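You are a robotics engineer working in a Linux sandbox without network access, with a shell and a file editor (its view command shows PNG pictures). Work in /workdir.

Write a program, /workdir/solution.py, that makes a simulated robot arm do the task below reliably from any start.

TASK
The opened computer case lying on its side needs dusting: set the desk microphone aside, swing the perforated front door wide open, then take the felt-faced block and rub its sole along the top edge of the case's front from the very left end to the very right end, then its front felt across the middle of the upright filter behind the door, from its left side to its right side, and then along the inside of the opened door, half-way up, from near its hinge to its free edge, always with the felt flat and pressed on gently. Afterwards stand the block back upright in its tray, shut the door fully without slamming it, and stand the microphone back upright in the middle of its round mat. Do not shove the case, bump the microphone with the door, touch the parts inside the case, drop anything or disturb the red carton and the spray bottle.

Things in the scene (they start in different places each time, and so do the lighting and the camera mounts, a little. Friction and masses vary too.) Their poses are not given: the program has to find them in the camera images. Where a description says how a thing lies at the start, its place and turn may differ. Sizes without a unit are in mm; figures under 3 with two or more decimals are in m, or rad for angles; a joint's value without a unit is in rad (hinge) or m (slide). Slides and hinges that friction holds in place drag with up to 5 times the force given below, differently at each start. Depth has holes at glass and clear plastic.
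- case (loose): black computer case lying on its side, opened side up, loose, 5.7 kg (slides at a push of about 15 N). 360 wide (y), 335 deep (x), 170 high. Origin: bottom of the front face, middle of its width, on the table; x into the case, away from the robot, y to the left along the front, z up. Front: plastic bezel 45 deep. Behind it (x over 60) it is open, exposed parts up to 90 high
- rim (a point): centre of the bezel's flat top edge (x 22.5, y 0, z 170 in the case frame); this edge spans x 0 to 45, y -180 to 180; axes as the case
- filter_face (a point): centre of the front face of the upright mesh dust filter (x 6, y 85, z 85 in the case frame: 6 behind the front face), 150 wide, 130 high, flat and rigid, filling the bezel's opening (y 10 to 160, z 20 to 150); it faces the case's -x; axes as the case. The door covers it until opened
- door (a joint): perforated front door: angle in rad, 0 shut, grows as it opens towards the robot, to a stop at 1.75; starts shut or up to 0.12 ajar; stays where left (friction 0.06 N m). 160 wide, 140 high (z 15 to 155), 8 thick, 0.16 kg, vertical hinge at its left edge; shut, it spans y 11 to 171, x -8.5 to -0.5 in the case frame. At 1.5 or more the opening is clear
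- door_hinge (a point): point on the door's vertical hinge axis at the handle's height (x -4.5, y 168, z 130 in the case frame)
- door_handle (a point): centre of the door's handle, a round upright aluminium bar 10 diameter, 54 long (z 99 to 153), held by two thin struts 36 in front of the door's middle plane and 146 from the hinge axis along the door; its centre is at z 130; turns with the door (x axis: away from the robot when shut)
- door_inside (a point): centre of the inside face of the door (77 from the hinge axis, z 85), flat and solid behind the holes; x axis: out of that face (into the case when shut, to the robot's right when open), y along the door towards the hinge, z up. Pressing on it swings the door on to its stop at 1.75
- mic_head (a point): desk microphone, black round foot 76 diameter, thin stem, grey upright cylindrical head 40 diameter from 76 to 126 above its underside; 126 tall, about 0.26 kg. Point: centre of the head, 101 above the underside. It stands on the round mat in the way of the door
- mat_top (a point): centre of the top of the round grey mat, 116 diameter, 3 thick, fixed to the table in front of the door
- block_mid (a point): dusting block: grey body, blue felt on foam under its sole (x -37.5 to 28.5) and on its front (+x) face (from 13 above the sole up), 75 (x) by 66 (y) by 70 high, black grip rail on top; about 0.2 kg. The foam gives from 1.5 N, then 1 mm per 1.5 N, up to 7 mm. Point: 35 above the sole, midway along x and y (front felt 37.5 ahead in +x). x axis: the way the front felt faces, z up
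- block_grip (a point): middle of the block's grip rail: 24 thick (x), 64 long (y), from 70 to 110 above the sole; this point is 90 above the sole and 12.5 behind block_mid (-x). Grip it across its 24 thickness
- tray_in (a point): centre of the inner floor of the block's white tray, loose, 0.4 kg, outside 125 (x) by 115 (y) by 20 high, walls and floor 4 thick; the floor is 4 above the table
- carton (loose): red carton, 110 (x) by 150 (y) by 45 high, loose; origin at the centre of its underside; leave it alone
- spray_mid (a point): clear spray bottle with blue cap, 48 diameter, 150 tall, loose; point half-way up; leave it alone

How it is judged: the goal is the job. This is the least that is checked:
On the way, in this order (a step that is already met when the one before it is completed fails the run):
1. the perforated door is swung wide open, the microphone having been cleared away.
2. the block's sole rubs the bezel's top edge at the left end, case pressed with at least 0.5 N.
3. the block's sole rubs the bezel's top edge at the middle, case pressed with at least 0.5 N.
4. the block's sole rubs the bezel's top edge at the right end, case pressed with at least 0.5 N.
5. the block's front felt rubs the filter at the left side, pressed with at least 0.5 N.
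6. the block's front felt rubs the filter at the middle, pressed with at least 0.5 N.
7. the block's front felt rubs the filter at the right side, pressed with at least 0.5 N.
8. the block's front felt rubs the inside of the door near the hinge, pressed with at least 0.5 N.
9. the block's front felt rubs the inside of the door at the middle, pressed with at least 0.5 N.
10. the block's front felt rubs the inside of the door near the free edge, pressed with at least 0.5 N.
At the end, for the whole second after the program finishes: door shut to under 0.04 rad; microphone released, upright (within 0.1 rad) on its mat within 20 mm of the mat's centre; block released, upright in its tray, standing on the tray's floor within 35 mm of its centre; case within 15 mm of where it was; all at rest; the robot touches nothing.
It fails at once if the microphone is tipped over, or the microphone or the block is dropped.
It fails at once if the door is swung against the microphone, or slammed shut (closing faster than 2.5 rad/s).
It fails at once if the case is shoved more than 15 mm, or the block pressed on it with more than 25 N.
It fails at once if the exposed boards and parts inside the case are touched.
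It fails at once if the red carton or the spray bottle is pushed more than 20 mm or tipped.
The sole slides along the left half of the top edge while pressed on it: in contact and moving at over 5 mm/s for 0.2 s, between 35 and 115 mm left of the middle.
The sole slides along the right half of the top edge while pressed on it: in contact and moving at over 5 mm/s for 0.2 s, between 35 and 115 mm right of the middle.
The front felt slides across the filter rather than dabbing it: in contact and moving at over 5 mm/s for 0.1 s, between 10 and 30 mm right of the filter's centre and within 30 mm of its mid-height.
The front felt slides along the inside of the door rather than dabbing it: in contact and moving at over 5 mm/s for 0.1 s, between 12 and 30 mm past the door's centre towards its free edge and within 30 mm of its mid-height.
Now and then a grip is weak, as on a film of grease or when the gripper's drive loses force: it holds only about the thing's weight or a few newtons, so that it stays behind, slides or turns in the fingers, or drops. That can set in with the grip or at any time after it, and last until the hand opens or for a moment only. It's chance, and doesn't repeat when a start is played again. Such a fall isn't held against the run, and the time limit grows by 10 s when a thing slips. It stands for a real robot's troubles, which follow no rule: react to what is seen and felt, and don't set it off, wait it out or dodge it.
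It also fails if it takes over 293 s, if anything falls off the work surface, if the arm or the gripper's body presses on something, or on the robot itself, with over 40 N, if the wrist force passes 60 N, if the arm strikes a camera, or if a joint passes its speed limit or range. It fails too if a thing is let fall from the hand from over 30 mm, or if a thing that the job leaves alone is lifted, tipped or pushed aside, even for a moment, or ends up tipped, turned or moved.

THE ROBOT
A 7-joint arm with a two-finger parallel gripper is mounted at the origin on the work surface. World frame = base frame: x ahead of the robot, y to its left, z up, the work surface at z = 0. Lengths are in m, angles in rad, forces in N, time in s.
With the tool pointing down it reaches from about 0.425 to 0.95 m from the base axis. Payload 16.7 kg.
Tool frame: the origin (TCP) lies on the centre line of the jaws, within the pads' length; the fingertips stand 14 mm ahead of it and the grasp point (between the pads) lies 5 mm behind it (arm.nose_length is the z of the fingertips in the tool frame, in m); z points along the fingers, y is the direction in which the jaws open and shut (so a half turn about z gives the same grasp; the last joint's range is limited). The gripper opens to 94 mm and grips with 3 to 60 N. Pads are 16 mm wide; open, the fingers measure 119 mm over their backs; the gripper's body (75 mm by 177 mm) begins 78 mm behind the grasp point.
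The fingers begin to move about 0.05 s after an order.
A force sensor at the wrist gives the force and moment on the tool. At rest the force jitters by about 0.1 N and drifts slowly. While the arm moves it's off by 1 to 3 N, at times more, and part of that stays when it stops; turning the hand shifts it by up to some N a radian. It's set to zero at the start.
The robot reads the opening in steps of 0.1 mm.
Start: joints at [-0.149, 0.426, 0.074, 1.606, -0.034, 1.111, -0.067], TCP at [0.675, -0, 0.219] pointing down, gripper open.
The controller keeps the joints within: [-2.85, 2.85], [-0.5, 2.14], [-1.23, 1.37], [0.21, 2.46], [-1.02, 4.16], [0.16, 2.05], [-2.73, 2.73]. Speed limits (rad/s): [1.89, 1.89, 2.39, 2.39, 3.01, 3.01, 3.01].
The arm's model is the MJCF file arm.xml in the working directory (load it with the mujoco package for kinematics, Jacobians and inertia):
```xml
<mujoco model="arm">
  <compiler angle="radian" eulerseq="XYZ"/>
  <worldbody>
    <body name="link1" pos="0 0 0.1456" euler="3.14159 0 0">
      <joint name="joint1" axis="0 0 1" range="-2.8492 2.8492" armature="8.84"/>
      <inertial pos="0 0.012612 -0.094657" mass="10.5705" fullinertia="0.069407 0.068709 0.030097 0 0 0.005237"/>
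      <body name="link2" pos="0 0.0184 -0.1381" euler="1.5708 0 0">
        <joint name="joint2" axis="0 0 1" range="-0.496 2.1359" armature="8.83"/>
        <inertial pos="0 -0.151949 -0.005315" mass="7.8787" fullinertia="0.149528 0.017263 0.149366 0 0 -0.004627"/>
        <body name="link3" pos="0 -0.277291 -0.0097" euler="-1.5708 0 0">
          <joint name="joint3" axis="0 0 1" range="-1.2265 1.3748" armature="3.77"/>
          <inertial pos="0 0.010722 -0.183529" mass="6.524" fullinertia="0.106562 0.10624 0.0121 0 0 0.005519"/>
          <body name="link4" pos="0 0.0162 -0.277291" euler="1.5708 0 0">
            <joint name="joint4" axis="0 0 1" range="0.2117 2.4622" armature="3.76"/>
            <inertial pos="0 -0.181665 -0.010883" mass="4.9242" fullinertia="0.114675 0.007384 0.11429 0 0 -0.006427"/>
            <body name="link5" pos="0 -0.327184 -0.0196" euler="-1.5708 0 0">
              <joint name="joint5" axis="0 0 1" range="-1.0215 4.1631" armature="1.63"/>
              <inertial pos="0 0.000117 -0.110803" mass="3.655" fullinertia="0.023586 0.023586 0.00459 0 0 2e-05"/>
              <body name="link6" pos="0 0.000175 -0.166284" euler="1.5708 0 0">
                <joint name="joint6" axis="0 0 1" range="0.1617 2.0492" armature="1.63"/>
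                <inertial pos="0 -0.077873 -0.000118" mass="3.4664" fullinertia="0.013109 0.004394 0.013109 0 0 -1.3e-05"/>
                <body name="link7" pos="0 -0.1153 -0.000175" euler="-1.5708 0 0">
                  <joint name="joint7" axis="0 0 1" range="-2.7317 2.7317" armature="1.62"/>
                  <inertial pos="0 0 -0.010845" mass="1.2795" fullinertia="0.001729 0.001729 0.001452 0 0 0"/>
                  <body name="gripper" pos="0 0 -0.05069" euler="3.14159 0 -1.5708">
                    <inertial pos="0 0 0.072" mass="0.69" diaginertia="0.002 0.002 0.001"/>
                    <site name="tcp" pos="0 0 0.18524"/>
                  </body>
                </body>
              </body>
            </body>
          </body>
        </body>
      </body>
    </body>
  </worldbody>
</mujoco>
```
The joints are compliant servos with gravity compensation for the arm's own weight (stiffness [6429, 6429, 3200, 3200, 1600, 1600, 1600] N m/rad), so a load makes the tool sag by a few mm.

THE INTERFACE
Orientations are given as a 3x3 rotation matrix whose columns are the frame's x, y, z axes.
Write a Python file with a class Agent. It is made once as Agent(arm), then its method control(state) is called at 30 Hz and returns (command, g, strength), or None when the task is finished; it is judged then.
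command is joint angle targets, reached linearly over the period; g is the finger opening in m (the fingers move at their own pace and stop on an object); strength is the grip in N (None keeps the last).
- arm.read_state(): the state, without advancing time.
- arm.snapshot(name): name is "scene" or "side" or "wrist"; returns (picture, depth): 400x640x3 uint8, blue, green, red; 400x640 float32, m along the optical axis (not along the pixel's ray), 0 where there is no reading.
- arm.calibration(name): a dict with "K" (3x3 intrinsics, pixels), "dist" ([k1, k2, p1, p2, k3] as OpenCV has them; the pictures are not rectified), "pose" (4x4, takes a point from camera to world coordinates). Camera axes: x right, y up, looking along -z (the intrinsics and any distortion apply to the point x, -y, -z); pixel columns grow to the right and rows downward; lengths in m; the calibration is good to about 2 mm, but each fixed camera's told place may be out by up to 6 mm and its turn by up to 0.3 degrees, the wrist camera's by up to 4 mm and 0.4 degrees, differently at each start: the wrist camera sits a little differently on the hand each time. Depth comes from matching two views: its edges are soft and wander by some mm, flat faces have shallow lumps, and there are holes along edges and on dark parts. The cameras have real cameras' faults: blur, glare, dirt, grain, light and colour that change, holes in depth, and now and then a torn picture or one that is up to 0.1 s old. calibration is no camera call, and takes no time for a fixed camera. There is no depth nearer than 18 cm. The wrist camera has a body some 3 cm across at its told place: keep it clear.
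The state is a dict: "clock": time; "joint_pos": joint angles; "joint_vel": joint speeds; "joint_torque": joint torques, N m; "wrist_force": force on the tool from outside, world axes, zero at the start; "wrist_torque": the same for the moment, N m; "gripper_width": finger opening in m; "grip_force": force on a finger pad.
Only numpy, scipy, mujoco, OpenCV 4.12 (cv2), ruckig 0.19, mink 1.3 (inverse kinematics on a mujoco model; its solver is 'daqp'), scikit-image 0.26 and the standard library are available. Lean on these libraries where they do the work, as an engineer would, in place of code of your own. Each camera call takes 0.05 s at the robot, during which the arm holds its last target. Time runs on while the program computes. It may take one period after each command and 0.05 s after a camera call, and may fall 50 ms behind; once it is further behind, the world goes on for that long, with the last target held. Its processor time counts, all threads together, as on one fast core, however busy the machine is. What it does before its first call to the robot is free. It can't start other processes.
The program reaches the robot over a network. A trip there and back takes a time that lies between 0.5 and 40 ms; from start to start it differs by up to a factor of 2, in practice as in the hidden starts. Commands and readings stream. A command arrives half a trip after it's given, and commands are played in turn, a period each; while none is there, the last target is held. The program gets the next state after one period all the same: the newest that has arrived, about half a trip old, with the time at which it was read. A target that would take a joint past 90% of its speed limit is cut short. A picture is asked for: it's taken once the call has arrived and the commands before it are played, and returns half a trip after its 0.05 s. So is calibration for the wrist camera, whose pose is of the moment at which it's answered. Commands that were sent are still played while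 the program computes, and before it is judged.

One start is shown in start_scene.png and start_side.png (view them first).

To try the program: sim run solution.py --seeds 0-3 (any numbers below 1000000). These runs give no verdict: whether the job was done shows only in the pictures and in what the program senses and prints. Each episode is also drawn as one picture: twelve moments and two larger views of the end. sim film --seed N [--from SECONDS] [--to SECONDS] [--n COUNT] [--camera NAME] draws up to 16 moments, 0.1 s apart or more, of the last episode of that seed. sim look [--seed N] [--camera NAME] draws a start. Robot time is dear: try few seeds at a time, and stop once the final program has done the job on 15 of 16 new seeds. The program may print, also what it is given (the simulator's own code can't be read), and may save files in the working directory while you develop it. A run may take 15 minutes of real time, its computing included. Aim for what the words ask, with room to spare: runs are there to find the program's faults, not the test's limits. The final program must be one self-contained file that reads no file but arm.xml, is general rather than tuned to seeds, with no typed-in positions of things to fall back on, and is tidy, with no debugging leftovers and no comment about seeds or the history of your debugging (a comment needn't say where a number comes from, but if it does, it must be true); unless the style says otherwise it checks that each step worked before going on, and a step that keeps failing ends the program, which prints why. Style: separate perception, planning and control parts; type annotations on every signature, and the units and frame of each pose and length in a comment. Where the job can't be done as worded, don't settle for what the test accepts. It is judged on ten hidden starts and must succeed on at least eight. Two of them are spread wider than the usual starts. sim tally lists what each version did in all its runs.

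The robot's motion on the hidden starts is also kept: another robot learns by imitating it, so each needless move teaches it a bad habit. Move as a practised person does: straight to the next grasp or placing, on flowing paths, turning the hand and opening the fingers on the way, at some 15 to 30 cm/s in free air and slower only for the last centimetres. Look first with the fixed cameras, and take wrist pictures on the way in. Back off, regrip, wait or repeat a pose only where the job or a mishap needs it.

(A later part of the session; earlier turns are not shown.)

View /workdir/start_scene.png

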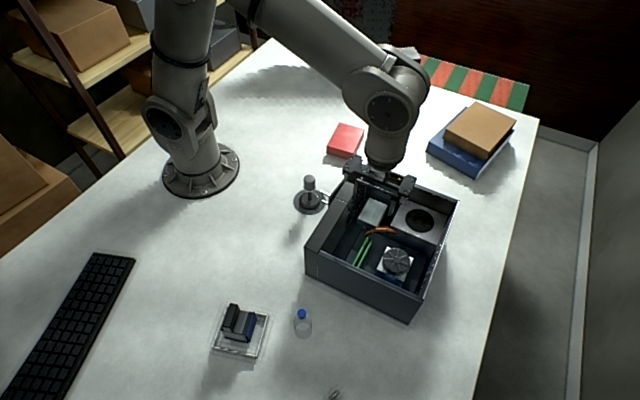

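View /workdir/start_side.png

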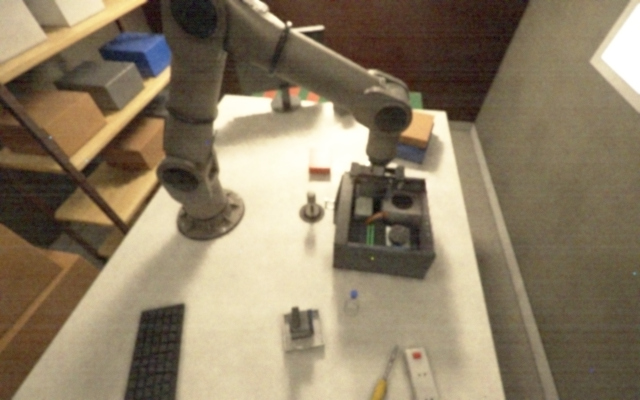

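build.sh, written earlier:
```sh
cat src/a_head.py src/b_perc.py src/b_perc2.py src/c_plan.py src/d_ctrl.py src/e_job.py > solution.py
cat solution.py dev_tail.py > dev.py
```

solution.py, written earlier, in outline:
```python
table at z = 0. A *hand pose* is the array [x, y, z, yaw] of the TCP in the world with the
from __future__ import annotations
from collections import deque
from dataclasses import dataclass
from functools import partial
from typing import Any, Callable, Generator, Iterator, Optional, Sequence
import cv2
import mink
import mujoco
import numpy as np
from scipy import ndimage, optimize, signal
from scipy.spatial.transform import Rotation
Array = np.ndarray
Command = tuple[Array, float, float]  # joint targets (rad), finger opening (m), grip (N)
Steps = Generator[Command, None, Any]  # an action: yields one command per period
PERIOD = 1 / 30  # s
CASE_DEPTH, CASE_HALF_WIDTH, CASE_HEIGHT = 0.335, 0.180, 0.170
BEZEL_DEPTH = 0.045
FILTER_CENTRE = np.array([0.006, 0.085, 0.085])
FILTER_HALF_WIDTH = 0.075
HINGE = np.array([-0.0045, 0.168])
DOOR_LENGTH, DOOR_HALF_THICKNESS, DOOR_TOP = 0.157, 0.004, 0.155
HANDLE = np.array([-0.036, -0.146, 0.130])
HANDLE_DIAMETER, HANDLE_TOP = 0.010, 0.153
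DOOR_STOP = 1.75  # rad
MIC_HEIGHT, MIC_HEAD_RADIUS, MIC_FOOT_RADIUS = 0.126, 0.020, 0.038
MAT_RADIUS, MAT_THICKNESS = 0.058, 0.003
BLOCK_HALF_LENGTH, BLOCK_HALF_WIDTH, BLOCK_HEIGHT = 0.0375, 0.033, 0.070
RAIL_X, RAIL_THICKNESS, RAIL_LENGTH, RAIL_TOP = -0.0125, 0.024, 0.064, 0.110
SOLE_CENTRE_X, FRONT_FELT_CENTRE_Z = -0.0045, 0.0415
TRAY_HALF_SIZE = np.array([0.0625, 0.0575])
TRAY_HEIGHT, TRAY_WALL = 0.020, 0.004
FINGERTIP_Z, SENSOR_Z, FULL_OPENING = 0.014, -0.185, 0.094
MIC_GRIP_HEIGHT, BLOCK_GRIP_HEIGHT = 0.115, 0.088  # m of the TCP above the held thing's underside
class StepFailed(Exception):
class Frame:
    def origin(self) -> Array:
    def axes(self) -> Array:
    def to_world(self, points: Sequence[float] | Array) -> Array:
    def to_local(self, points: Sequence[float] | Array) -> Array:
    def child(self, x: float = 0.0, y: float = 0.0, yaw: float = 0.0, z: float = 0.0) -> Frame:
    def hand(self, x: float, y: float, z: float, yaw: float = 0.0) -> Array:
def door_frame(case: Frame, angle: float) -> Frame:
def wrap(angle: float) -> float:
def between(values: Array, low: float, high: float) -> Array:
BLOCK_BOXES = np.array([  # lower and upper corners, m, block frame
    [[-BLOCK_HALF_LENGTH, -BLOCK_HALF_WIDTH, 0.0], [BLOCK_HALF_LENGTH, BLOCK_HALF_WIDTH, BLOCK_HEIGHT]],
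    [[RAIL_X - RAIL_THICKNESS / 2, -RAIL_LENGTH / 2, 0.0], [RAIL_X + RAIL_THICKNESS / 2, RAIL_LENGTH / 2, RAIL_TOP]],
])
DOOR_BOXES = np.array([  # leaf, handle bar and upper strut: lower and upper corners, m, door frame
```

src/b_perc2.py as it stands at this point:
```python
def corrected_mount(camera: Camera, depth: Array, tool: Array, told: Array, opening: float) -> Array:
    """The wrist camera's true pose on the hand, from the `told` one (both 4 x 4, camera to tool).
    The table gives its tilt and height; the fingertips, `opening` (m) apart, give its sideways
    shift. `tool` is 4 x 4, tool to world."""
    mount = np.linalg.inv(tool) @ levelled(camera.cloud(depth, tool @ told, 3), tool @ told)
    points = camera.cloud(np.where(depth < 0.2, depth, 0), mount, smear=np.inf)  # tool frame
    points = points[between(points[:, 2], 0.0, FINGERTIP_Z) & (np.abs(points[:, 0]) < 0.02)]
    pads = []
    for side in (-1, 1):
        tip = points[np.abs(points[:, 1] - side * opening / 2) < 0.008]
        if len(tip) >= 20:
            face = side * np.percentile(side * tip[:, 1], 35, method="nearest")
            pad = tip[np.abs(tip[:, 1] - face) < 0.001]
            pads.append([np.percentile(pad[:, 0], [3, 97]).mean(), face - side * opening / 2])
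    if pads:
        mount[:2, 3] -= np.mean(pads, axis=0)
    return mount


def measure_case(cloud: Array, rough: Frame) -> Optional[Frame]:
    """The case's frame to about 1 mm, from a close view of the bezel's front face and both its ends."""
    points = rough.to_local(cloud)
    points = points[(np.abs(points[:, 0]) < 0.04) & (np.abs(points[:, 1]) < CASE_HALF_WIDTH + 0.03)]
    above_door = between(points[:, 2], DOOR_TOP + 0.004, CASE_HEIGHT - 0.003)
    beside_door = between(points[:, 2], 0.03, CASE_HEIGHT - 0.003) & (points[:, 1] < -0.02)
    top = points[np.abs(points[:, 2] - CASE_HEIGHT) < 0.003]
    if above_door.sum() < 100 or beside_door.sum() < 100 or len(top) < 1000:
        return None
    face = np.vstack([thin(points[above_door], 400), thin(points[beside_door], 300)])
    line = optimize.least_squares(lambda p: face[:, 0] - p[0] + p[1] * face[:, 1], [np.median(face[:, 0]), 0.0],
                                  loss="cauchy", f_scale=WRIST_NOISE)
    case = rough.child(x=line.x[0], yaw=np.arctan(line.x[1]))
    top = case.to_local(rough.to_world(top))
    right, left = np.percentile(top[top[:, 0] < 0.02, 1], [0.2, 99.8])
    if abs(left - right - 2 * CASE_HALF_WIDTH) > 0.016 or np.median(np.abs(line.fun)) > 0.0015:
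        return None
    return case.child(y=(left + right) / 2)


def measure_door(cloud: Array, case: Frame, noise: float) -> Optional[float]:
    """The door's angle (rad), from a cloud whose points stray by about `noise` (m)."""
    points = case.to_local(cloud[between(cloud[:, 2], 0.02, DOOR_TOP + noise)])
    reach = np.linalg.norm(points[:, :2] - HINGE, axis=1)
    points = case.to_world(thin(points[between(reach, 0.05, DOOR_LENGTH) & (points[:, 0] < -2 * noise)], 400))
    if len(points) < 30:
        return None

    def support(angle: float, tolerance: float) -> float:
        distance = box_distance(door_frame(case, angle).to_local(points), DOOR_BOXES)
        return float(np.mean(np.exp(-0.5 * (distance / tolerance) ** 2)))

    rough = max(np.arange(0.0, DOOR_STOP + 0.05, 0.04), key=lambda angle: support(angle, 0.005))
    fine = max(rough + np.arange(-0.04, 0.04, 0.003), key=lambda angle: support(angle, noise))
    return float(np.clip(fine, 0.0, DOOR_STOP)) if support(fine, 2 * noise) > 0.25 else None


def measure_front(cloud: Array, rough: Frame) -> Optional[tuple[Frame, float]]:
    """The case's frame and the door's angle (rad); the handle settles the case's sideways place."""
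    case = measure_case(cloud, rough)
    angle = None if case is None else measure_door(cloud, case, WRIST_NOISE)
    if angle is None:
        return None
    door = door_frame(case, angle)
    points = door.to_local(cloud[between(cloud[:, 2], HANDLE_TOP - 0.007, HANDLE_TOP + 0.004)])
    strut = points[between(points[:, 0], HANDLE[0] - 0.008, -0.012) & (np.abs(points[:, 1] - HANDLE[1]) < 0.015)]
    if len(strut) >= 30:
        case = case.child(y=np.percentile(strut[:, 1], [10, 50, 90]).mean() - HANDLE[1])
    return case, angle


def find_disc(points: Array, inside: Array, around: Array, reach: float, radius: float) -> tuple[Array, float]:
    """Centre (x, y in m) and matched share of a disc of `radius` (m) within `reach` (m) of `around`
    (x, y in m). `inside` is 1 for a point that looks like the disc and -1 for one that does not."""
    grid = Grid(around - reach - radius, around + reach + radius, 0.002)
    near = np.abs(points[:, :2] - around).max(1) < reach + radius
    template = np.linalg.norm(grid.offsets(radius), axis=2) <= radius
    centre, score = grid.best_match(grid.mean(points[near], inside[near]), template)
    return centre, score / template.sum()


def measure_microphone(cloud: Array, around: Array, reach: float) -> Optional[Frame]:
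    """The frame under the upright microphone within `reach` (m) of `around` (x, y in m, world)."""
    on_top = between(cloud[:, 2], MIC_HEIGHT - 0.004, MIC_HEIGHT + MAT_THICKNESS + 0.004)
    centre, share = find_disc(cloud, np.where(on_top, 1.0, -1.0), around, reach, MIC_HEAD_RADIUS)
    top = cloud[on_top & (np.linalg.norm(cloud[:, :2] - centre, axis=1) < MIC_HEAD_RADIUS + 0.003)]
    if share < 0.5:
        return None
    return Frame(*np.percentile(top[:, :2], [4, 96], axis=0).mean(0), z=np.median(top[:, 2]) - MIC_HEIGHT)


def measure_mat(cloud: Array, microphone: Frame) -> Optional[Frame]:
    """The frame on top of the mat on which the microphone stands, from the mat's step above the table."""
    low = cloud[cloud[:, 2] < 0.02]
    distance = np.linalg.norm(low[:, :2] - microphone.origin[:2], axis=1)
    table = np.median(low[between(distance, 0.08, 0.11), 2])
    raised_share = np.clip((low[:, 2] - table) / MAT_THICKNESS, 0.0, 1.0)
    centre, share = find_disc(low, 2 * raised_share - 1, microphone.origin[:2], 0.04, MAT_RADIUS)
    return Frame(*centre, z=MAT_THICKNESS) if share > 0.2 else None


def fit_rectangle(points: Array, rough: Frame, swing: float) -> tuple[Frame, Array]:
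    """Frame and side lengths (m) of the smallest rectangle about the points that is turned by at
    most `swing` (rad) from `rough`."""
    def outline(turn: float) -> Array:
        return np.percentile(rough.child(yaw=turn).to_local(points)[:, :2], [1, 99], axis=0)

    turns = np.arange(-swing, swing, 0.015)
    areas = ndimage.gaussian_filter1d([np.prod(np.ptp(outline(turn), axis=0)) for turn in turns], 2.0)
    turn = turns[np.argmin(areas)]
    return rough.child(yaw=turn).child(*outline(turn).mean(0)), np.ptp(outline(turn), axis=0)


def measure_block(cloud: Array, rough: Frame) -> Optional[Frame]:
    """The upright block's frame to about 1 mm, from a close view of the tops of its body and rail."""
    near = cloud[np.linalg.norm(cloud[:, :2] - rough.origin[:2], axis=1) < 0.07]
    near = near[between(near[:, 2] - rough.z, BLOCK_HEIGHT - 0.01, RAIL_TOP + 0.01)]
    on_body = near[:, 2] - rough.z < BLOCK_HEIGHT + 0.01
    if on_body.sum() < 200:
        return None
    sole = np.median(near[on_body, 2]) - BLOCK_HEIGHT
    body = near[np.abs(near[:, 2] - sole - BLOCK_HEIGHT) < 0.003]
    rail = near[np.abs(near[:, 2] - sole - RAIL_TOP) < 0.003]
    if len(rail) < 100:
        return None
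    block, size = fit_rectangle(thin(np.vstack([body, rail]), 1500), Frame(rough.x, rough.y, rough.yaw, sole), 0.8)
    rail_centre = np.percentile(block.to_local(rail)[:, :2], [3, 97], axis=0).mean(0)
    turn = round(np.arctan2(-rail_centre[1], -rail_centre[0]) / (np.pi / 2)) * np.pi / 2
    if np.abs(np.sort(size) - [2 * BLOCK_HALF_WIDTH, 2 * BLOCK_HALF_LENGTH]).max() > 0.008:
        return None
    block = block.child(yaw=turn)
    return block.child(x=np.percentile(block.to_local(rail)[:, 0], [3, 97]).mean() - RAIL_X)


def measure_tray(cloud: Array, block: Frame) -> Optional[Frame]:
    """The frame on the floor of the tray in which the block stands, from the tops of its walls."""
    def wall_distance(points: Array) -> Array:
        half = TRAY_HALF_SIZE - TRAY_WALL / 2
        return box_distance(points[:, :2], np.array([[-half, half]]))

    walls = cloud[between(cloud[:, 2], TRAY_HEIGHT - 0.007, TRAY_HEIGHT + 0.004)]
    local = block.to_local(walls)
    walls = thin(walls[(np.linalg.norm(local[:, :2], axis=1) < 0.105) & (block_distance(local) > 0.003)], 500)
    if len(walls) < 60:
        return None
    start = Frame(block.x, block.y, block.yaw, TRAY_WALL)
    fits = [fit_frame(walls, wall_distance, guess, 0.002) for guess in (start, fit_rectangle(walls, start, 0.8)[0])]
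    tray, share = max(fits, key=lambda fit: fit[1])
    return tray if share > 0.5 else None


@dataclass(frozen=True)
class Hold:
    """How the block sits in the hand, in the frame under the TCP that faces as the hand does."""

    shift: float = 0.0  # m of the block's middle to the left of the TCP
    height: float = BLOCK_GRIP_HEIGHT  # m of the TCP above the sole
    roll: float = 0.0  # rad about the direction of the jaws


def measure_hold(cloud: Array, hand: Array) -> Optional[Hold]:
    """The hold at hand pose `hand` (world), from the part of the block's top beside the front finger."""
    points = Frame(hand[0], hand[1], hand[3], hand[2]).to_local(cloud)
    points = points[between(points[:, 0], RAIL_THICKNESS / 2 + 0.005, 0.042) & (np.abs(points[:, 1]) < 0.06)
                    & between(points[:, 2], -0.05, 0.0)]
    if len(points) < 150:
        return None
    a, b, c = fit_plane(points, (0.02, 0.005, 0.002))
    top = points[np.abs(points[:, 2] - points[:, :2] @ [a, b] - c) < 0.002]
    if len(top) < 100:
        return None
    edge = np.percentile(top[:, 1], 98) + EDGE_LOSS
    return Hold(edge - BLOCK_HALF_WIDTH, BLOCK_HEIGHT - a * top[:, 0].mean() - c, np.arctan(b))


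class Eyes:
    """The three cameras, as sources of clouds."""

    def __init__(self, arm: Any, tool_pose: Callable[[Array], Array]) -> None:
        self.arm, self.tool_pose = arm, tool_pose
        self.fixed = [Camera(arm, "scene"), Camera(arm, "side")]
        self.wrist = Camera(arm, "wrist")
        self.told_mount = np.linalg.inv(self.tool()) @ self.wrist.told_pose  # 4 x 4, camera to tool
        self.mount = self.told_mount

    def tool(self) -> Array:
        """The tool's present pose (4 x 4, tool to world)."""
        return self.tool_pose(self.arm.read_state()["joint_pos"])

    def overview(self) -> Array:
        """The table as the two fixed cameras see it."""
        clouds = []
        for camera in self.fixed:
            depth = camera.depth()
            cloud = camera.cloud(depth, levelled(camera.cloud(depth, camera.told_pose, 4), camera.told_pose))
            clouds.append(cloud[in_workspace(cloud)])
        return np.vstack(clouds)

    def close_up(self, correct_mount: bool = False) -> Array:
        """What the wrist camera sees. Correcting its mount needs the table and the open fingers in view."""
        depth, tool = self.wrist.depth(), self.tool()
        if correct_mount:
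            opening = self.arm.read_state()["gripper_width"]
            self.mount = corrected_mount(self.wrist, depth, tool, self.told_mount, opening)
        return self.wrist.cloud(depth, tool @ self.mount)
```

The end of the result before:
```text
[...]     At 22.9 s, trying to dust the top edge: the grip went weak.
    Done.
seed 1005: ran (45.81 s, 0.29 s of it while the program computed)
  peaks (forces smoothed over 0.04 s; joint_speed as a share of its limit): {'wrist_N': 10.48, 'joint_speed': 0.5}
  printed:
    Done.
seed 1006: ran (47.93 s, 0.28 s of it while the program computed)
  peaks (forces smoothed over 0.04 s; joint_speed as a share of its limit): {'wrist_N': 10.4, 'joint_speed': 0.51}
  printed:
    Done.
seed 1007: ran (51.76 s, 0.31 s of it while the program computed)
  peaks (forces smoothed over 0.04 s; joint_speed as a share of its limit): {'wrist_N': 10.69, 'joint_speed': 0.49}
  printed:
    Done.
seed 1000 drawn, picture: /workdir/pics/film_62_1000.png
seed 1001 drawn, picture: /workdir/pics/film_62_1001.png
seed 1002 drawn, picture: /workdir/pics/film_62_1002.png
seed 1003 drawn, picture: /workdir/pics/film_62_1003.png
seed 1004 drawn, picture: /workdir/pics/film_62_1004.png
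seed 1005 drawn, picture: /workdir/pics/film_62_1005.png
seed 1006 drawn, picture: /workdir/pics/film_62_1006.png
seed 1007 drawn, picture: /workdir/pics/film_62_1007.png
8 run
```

```bash
cd /workdir; sim run solution.py --seeds 1008-1015; python -c "
import cv2,glob,numpy as np
ims=[cv2.resize(cv2.imread(sorted(glob.glob(f'pics/film_*_{s}.png'))[-1])[675:],None,fx=.55,fy=.55,interpolation=cv2.INTER_AREA) for s in range(1000,1016)]
ims+= [np.zeros_like(ims[0])]*2
cv2.imwrite('m.png',np.vstack([np.hstack(ims[i:i+3]) for i in range(0,18,3)]))"
```

View /workdir/pics/film_62_1004.png

View /workdir/m.png

```text
seed 1008: ran (10.01 s, 1.68 s of it while the program computed)
  peaks (forces smoothed over 0.04 s; joint_speed as a share of its limit): {'wrist_N': 2.74, 'joint_speed': 0.35}
  printed:
    At 2.4 s, trying to make out the scene: the case's front and the microphone could not be made out.
    At 3.7 s, trying to make out the scene: the case's front and the microphone could not be made out.
    At 4.8 s, trying to make out the scene: the case's front and the microphone could not be made out.
    At 6.0 s, trying to make out the scene: the case's front and the microphone could not be made out.
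    At 7.2 s, trying to make out the scene: the case's front and the microphone could not be made out.
    At 8.3 s, trying to make out the scene: the case's front and the microphone could not be made out.
    Stopped: could not make out the scene in 6 tries.
seed 1009: ran (50.03 s, 0.3 s of it while the program computed)
  peaks (forces smoothed over 0.04 s; joint_speed as a share of its limit): {'wrist_N': 17.62, 'joint_speed': 0.52}
  printed:
    Done.
seed 1010: ran (45.66 s, 0.25 s of it while the program computed)
  peaks (forces smoothed over 0.04 s; joint_speed as a share of its limit): {'wrist_N': 18.9, 'joint_speed': 0.49}
  printed:
    Done.
seed 1011: ran (53.35 s, 0.29 s of it while the program computed)
  peaks (forces smoothed over 0.04 s; joint_speed as a share of its limit): {'wrist_N': 10.61, 'joint_speed': 0.49}
  printed:
    Done.
seed 1012: ran (45.47 s, 0.27 s of it while the program computed)
  peaks (forces smoothed over 0.04 s; joint_speed as a share of its limit): {'wrist_N': 9.93, 'joint_speed': 0.48}
  printed:
    Done.
seed 1013: ran (51.56 s, 0.25 s of it while the program computed)
  peaks (forces smoothed over 0.04 s; joint_speed as a share of its limit): {'wrist_N': 17.66, 'joint_speed': 0.53}
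  printed:
    At 4.8 s, trying to set the microphone aside: it slipped out of the fingers.
    Done.
seed 1014: ran (47.43 s, 0.23 s of it while the program computed)
  peaks (forces smoothed over 0.04 s; joint_speed as a share of its limit): {'wrist_N': 11.94, 'joint_speed': 0.51}
  printed:
    Done.
seed 1015: ran (56.59 s, 0.26 s of it while the program computed)
  peaks (forces smoothed over 0.04 s; joint_speed as a share of its limit): {'wrist_N': 10.88, 'joint_speed': 0.49}
  printed:
    At 17.2 s, trying to dust the top edge: the grip went weak.
    Done.
seed 1008 drawn, picture: /workdir/pics/film_70_1008.png
seed 1009 drawn, picture: /workdir/pics/film_70_1009.png
seed 1010 drawn, picture: /workdir/pics/film_70_1010.png
seed 1011 drawn, picture: /workdir/pics/film_70_1011.png
seed 1012 drawn, picture: /workdir/pics/film_70_1012.png
seed 1013 drawn, picture: /workdir/pics/film_70_1013.png
seed 1014 drawn, picture: /workdir/pics/film_70_1014.png
seed 1015 drawn, picture: /workdir/pics/film_70_1015.png
8 run
```

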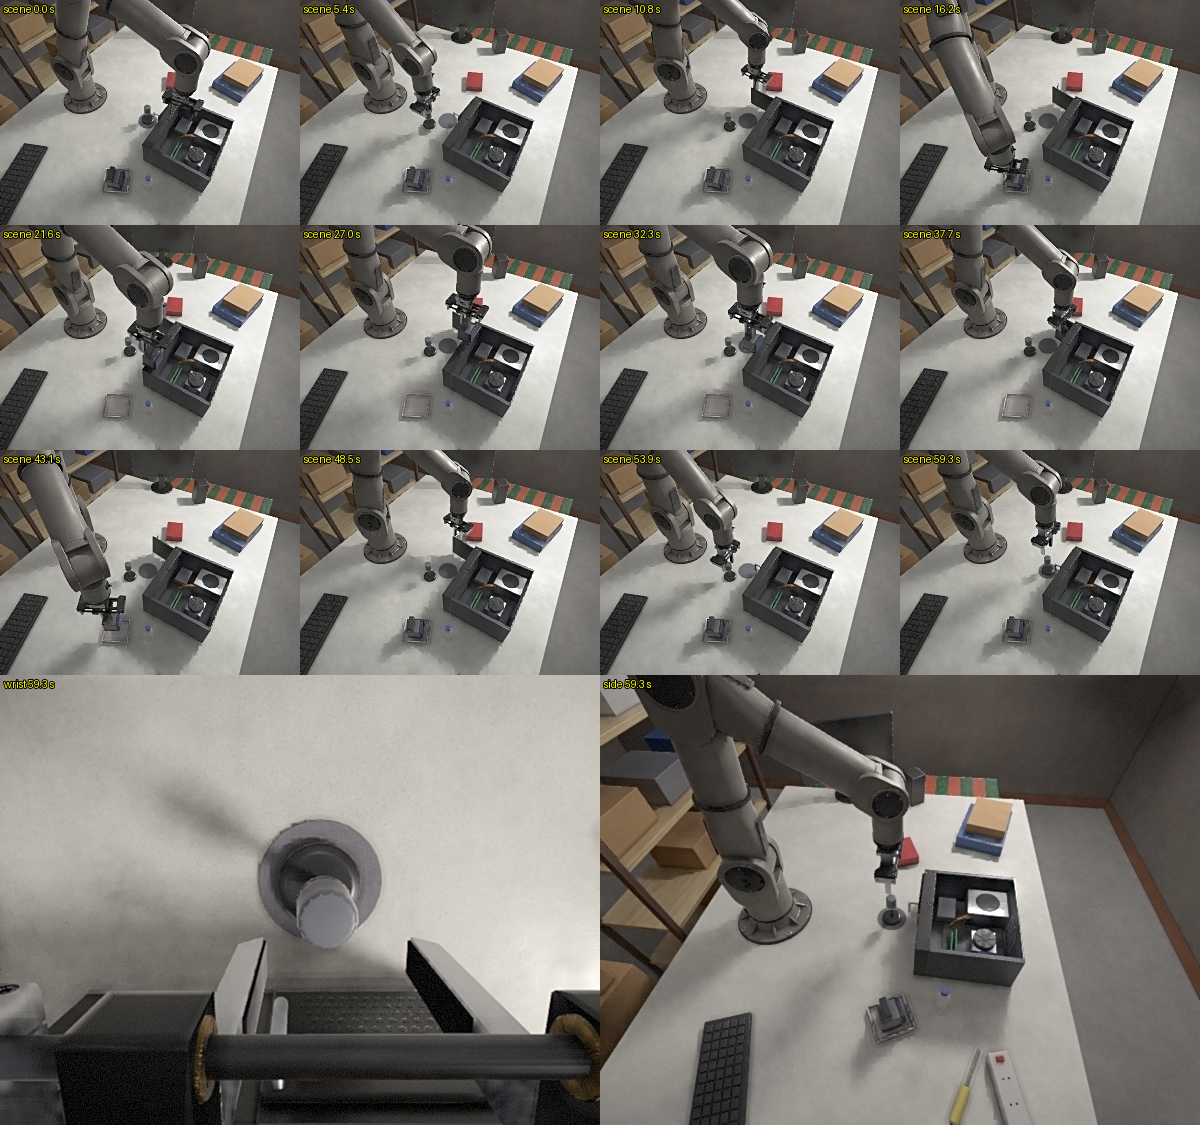

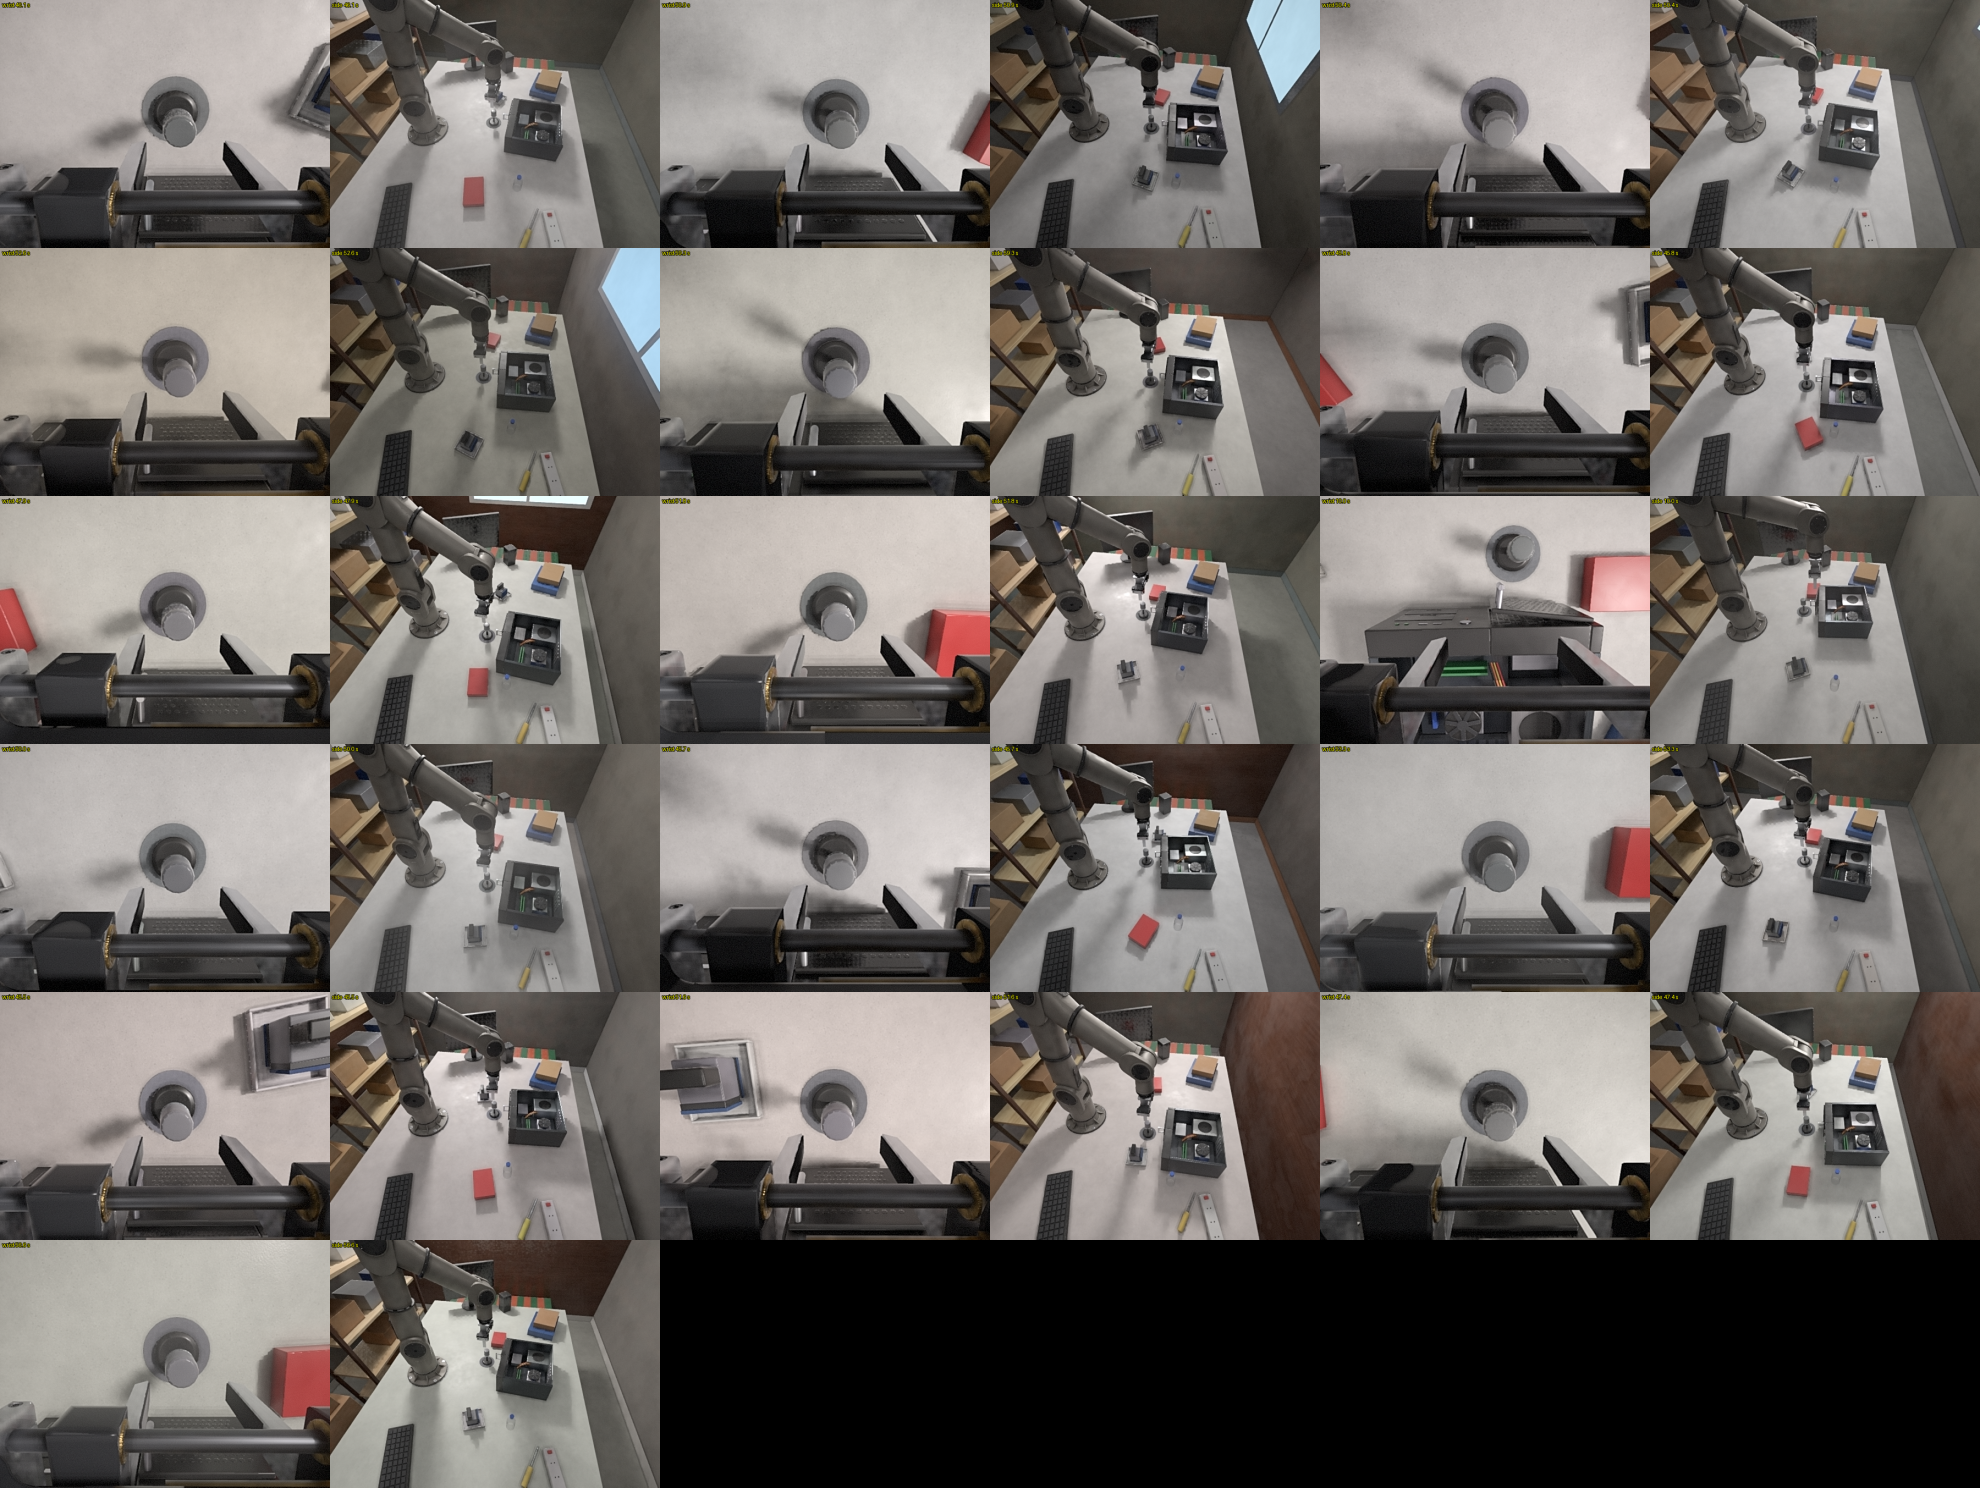

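```bash
cd /workdir; sim run dev.py --seeds 1008 | cut -c1-900; cat > t8.py <<'E'
from solution import *
import pickle,viz,glob
d=pickle.load(open(sorted(glob.glob('data/run*'))[-1],'rb'));k=Kinematics()
class A:
    st=d['log'][0][0]
    def calibration(s,n): return d['cal'][n]
    def snapshot(s,n):
        x=[x for x in d['snaps'] if x[0]==n][0];s.st=x[2];return x[1]
    def read_state(s): return s.st
e=Eyes(A(),k.tool_pose);c=find_case(e.overview());P=e.close_up(True);L=c.to_local(P);im,dep=A().snapshot('wrist')
cv2.imwrite('m.png',np.vstack([np.hstack([im,cv2.applyColorMap(np.clip((dep-.17)/.3*255,0,255).astype(np.uint8),cv2.COLORMAP_TURBO)]),cv2.resize(viz.top(L,-.2,.06,-.25,.25,.0006,.18),(1280,660))]));print((e.mount-e.told_mount)[:3,3])
E
python t8.py
```

View /workdir/m.png

```text
seed 1008: ran (10.27 s, 2.01 s of it while the program computed)
  peaks (forces smoothed over 0.04 s; joint_speed as a share of its limit): {'wrist_N': 2.71, 'joint_speed': 0.36}
  printed:
    At 2.4 s, trying to make out the scene: the case's front and the microphone could not be made out.
    At 3.7 s, trying to make out the scene: the case's front and the microphone could not be made out.
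    At 4.9 s, trying to make out the scene: the case's front and the microphone could not be made out.
    At 6.1 s, trying to make out the scene: the case's front and the microphone could not be made out.
    At 7.3 s, trying to make out the scene: the case's front and the microphone could not be made out.
    At 8.6 s, trying to make out the scene: the case's front and the microphone could not be made out.
    Stopped: could not make out the scene in 6 tries.
    data/run_1799216374.585.pkl end 8.55
    find_block=[440, -293, 4, 443]; microphone=[390, 183, 3, 0]; door=None; front=None; mat=[391, 186, 3, 0]; microphone=[389, 182, 3, 0]; door=None; front=None; mat=[390, 185, 3, 0]; microphone=[389, 182, 3, 0]; door=None; front=None; mat=[390, 185, 3, 0]; find_block=[441, -296, 4, 459]; microphone=[389, 183, 3, 0]; door=None; front=None; mat=[390, 186, 3, 0]; microphone=[389, 183, 3, 0]; door=None; front=None; mat=[390, 186, 3, 0]; microphone=[389, 183, 3, 0]; door=None; front=None; mat=[390, 186, 3, 0]; find_block=[439, -295, 4, 441]; microphone=[388, 182, 3, 0]; door=None; front=None; mat=[389, 185, 3, 0]; microphone=[389, 182, 3, 0]; door=None; front=None; mat=[390, 185, 3, 0]; microphone=[389, 183, 3, 0]; door=None; front=None; mat=[390, 186, 3, 0]; find_block=[440, -295, 4, 475]; microphone=[389, 183, 3, 0]; door=None; front=None; mat=[390, 186, 3, 0]; microphone=[389, 183, 3, 0];
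seed 1008 drawn, picture: /workdir/pics/film_71_1008.png
1 run
[-0.00094916  0.00160973  0.00180887]
```

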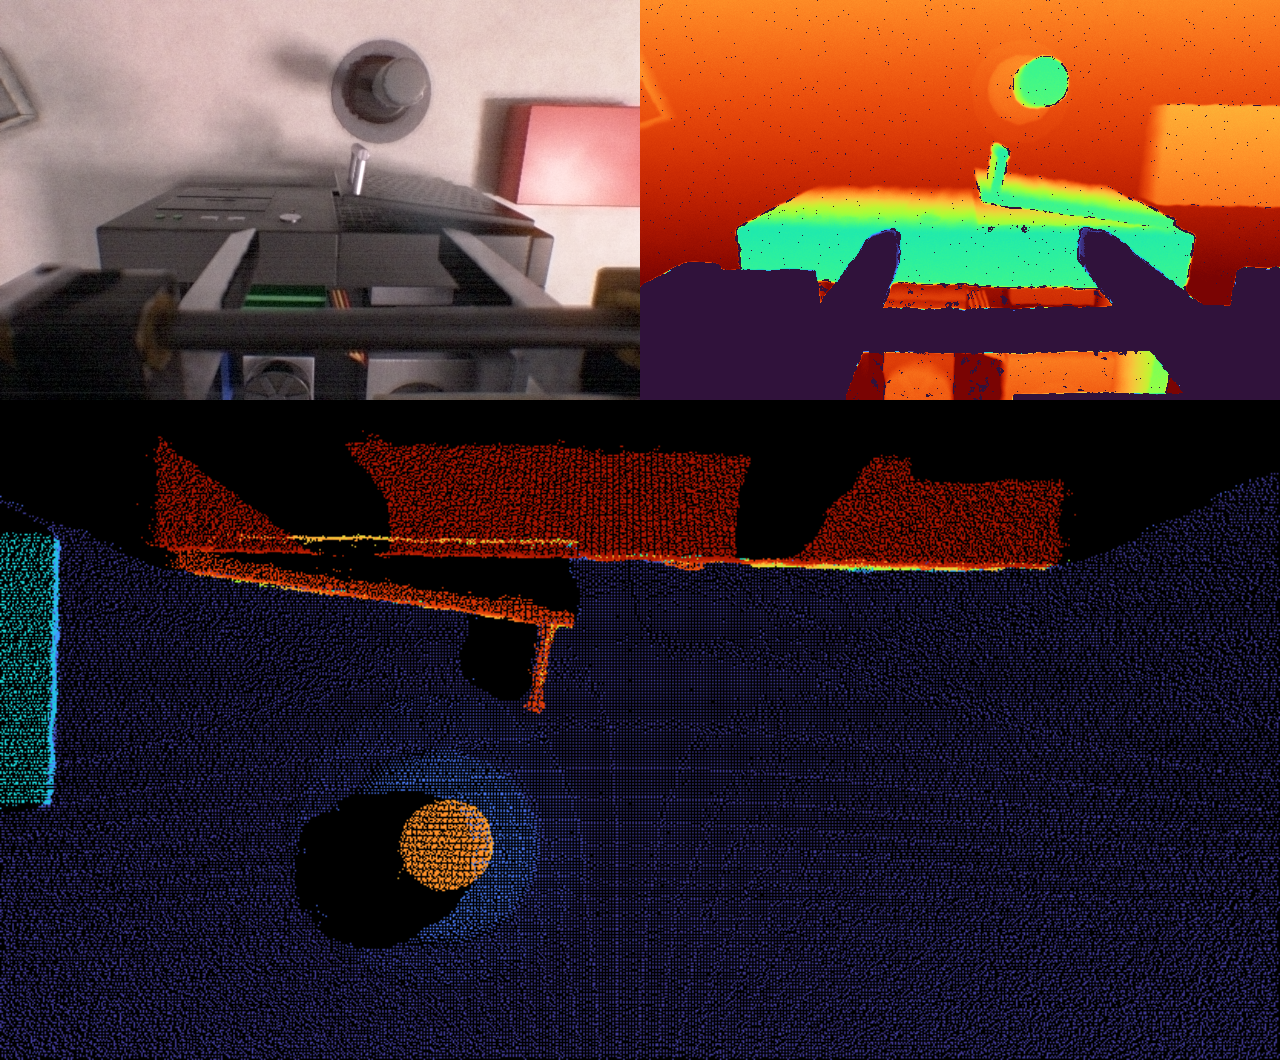

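```bash
cd /workdir; python - <<'E'
s=open('src/b_perc2.py').read()
a=s[s.index("    points = case.to_local(cloud[between(cloud[:, 2], 0.02, DOOR_TOP + noise)])"):s.index("    if len(points) < 30:")]
b='''    points = cloud[between(cloud[:, 2], 0.02, DOOR_TOP + noise)]
    from_stop = door_frame(case, DOOR_STOP).to_local(points)
    in_sweep = (between(np.linalg.norm(from_stop[:, :2], axis=1), 0.05, DOOR_LENGTH)
                & (from_stop[:, 0] > -DOOR_HALF_THICKNESS - 3 * noise) & (case.to_local(points)[:, 0] < -2 * noise))
    points = thin(points[in_sweep], 400)
'''
s=s.replace(a,b).replace("RAIL_THICKNESS / 2 + 0.005, 0.042)","RAIL_THICKNESS / 2 + 0.005, 0.039)")
open('src/b_perc2.py','w').write(s)
E
sh build.sh; cat > t9.py <<'E'
from solution import *
import pickle,glob
k=Kinematics()
for f in sorted(glob.glob('data/run*'))[-19:]:
    d=pickle.load(open(f,'rb'));S=d['snaps']
    class A:
        st=d['log'][0][0];i=0
        def calibration(s,n): return d['cal'][n]
        def snapshot(s,n): x=S[s.i];s.i+=1;s.st=x[2];return x[1]
        def read_state(s): return s.st
    a=A();e=Eyes(a,k.tool_pose);c=find_case(e.overview());P=e.close_up(True);m=measure_microphone(P,door_frame(c,.875).child(y=-.157).origin[:2],.12);c,ang=measure_front(apart_from(P,m,.043),c);out=[f'{ang:.3f}']
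    r=lambda v:'-' if v is None else f'{v:.3f}'
    while a.i<min(len(S),22):
        if S[a.i][0]=='scene': out.append('F'+r(measure_door(apart_from(e.overview(),m,.043),c,.003)))
        else:
            P=e.close_up();w=a.st['gripper_width']
            if w<.03: h=measure_hold(P,k.hand_pose(a.st['joint_pos']));out.append(f'h({h.shift*1000:.1f},{h.roll:.2f})')
            else: out.append(r(measure_door(apart_from(P,m,.05),c,.001)))
    print(' '.join(out))
E
OMP_NUM_THREADS=1 python t9.py
(cat dev.py; cat <<'E'

def _run(self):
    yield from self.attempt("make out the scene", self.survey)
    yield from self.attempt("look at block", lambda retry: self.look_at_block())
    print('LOOKED')
Job.run=_run
E
) | sed "s#_p.dump(dict.*#pass#" > look_only.py; sim run look_only.py --seeds 2000-2023 > lo.log; grep -c LOOKED lo.log; grep -E "At |Stopped|Error|None" lo.log; grep find_block lo.log | cut -c5-260
```

```text
0.122 F1.734 - h(0.4,-0.03) h(0.6,-0.03) h(0.4,-0.03) h(0.4,-0.02) 1.750 0.005 0.005
0.036 F1.719 - h(-0.9,-0.02) h(-1.0,-0.03) h(-1.0,-0.02) h(-0.7,-0.02) 1.750 0.005 0.005
0.073 F1.688 - h(6.5,0.06) h(6.2,0.05) h(-4.3,-0.11) 1.750 h(-0.7,-0.02) 1.750 h(-1.0,-0.02) 1.744 0.000 0.000
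0.085 F1.679 1.731 h(-0.1,-0.02) h(-0.1,-0.02) h(0.3,-0.02) h(0.1,-0.03) 1.750 0.000 0.000
0.107 F1.707 - h(-0.8,-0.03) h(-0.8,-0.03) h(-0.5,-0.03) h(-0.7,-0.02) 1.741 0.000 0.002
0.064 F1.750 - h(-0.6,-0.02) h(-0.6,-0.02) h(-0.4,-0.02) h(-0.5,-0.02) 1.737 0.000 0.000
0.017 F1.710 - h(-1.2,-0.02) h(-1.0,-0.03) h(-1.0,-0.03) h(-0.9,-0.02) 1.741 0.000 0.002
0.011 F1.713 - F1.744 - - h(-0.7,-0.03) h(-0.5,-0.02) h(-0.4,-0.03) h(-0.3,-0.02) 1.747 0.002 0.005
0.008 F0.064 0.005 F1.688 1.750 F1.685 1.697 1.750 1.750
0.064 F1.750 - - h(-0.5,-0.02) h(-0.5,-0.02) h(-0.4,-0.02) F1.710 1.750 - h(-0.3,-0.02) 1.741 0.000 0.002
0.008 0.824 F1.725 1.734 1.734
0.122 F0.131 0.119 F1.737 - h(0.3,-0.03) h(0.5,-0.02) h(0.5,-0.01) h(0.3,-0.02) 1.750 0.002 F0.214 0.002
0.008 F1.719 1.731 F1.719 1.728 1.734 F1.719 1.734 1.737 h(-0.6,-0.02) h(-0.5,-0.02) h(-0.3,-0.02) h(-0.7,-0.02) 1.741 0.000 0.002
0.107 F0.091 0.107 F1.707 - h(-1.0,-0.03) 1.734 1.734 h(-0.4,-0.02) 1.744 h(-0.9,-0.03) h(-0.8,-0.03) 1.740 0.000 0.000
0.076 F1.734 - h(-0.9,-0.02) h(-0.9,-0.02) h(-0.7,-0.02) h(-0.7,-0.02) 1.744 0.002 0.005
0.070 F1.734 - h(-1.0,-0.02) h(-0.9,-0.02) h(-0.8,-0.02) h(-0.9,-0.02) 1.744 0.002 0.002
0.045 F1.716 1.725 h(0.3,-0.03) h(0.4,-0.03) h(0.4,-0.02) h(0.1,-0.02) 1.744 - 0.000
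0.011 F0.051 0.017 F1.691 1.728 h(0.4,-0.02) h(0.5,-0.02) h(0.5,-0.02) h(0.3,-0.02) 1.750 0.002 0.005
0.119 0.119 0.119 F0.091 0.119 0.116 0.116 F0.104 0.116 0.116 0.119 F0.091 0.116 0.116 0.119 F0.098
24
find_block=[521, 439, 4, -347]; microphone=[469, 87, 2, 0]; door=0.079; front=[588, 10, 0, -3] 0.079; mat=[468, 94, 3, 0]; plan_microphone_spot=[408, -26, 0, 0]; block=[528, 444, 3, -352]; tray=[530, 434, 4, -363]
find_block=[521, -304, 4, -128]; microphone=[459, 43, 3, 0]; door=0.054; front=[589, -30, 0, 87] 0.054; mat=[462, 44, 3, 0]; plan_microphone_spot=[400, -74, 0, 0]; block=[520, -305, 4, -118]; tray=[511, -312, 4, -139]
find_block=[400, 346, 4, -244]; microphone=[463, 167, 3, 0]; door=0.085; front=[576, 100, 0, -74] 0.085; mat=[458, 172, 3, 0]; plan_microphone_spot=[408, 62, 0, 0]; block=[402, 347, 4, -294]; tray=[391, 341, 4, -385]
find_block=[437, 421, 4, -69]; microphone=[439, 70, 3, 0]; door=0.119; front=[569, 24, 0, 96] 0.119; mat=[442, 69, 3, 0]; plan_microphone_spot=[408, -42, 0, 0]; block=[439, 423, 4, 1]; tray=[433, 419, 4, 98]
find_block=[418, -495, 4, -271]; microphone=[473, 116, 3, 0]; door=0.067; front=[603, 52, 0, 31] 0.067; mat=[476, 119, 3, 0]; plan_microphone_spot=[400, 30, 0, 0]; block=[418, -497, 4, -231]; tray=[424, -492, 4, -203]
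find_block=[365, 365, 4, 299]; microphone=[465, -8, 3, 0]; door=0.002; front=[592, -62, 0, 77] 0.002; mat=[470, -3, 3, 0]; plan_microphone_spot=[392, -98, 0, 0]; block=[366, 362, 4, 294]; tray=[364, 363, 4, 240]
find_block=[438, 504, 4, 62]; microphone=[463, 141, 3, 0]; door=0.036; front=[567, 83, 0, -30] 0.036; mat=[458, 140, 3, 0]; plan_microphone_spot=[400, 38, 0, 0]; block=[438, 503, 4, 57]; tray=[435, 493, 4, -35]
find_block=[446, -466, 4, -247]; microphone=[453, -30, 2, 0]; door=0.036; front=[568, -97, 0, 31] 0.036; mat=[450, -25, 3, 0]; plan_microphone_spot=[384, -138, 0, 0]; block=[446, -466, 3, -357]; tray=[438, -472, 4, -427]
find_block=[412, -488, 4, 347]; microphone=[480, 156, 3, 0]; door=0.030; front=[590, 73, 0, -102] 0.030; mat=[485, 155, 3, 0]; plan_microphone_spot=[400, 62, 0, 0]; block=[406, -486, 4, 267]; tray=[416, -482, 4, 281]
find_block=[362, 285, 4, 191]; microphone=[459, 71, 3, 0]; door=0.039; front=[577, 2, 0, -16] 0.039; mat=[456, 78, 3, 0]; plan_microphone_spot=[400, -42, 0, 0]; block=[365, 284, 4, 186]; tray=[364, 283, 4, 117]
find_block=[504, 382, 4, -154]; microphone=[426, 66, 3, 0]; door=0.104; front=[542, -13, 0, -51] 0.104; mat=[429, 71, 3, 0]; plan_microphone_spot=[400, -74, 0, 0]; block=[507, 381, 4, -174]; tray=[501, 374, 4, -156]
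find_block=[496, 383, 4, -673]; microphone=[442, 3, 3, 0]; door=0.082; front=[562, -76, 0, -54] 0.082; mat=[447, 6, 3, 0]; plan_microphone_spot=[392, -114, 0, 0]; block=[502, 382, 4, -678]; tray=[508, 374, 4, -580]
find_block=[426, -368, 4, -139]; microphone=[435, 5, 3, 0]; door=0.104; front=[550, -65, 0, -45] 0.104; mat=[440, 4, 3, 0]; plan_microphone_spot=[392, -114, 0, 0]; block=[424, -373, 4, -189]; tray=[424, -375, 4, -197]
find_block=[446, 409, 4, 347]; microphone=[430, 121, 3, 0]; door=0.100; front=[547, 64, 0, 90] 0.100; mat=[425, 124, 3, 0]; plan_microphone_spot=[400, -10, 0, 0]; block=[444, 410, 4, 312]; tray=[446, 412, 4, 363]
find_block=[519, 381, 4, 324]; microphone=[493, 129, 3, 0]; door=0.094; front=[601, 54, 0, 4] 0.094; mat=[490, 126, 3, 0]; plan_microphone_spot=[400, 30, 0, 0]; block=[516, 379, 4, 199]; tray=[515, 385, 4, 171]
find_block=[507, -303, 4, 547]; microphone=[464, 105, 3, 0]; door=0.021; front=[596, 40, 0, 86] 0.021; mat=[467, 102, 3, 0]; plan_microphone_spot=[400, -2, 0, 0]; block=[508, -302, 4, 527]; tray=[504, -306, 4, 567]
find_block=[368, 265, 4, 77]; microphone=[444, 30, 2, 0]; door=0.085; front=[555, -50, 0, -20] 0.085; mat=[445, 35, 3, 0]; plan_microphone_spot=[400, -106, 0, 0]; block=[366, 265, 4, 102]; tray=[373, 268, 4, 162]
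find_block=[535, -355, 4, 502]; microphone=[489, 90, 2, 0]; door=0.008; front=[604, 23, 0, -17] 0.008; mat=[492, 91, 3, 0]; plan_microphone_spot=[400, 6, 0, 0]; block=[532, -357, 3, 542]; tray=[531, -359, 4, 528]
find_block=[396, -291, 4, -38]; microphone=[424, 64, 3, 0]; door=0.020; front=[557, -9, 0, 94] 0.020; mat=[427, 63, 3, 0]; plan_microphone_spot=[392, -74, 0, 0]; block=[394, -291, 4, -88]; tray=[384, -297, 4, -49]
find_block=[383, -362, 4, 214]; microphone=[458, -11, 2, 0]; door=0.027; front=[579, -65, 0, 91] 0.027; mat=[455, -10, 3, 0]; plan_microphone_spot=[408, -122, 0, 0]; block=[384, -362, 4, 209]; tray=[380, -360, 4, 301]
find_block=[482, -437, 4, -62]; microphone=[468, -51, 3, 0]; door=0.042; front=[580, -113, 0, 42] 0.042; mat=[465, -48, 3, 0]; plan_microphone_spot=[376, -138, 0, 0]; block=[481, -438, 4, -97]; tray=[482, -446, 4, -121]
find_block=[433, 488, 4, 232]; microphone=[376, 202, 3, 0]; door=0.076; front=[500, 138, 0, -33] 0.076; mat=[377, 201, 3, 0]; plan_microphone_spot=[392, 70, 0, 0]; block=[422, 493, 4, 257]; tray=[431, 502, 4, 272]
find_block=[413, -372, 4, 322]; microphone=[428, 9, 2, 0]; door=0.079; front=[536, -59, 0, -89] 0.079; mat=[427, 4, 3, 0]; plan_microphone_spot=[392, -114, 0, 0]; block=[410, -373, 4, 317]; tray=[423, -378, 4, 375]
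find_block=[393, 312, 4, 308]; microphone=[416, 106, 2, 0]; door=0.082; front=[527, 34, 0, -8] 0.082; mat=[411, 113, 3, 0]; plan_microphone_spot=[416, -42, 0, 0]; block=[399, 316, 3, 348]; tray=[404, 307, 4, 431]
```

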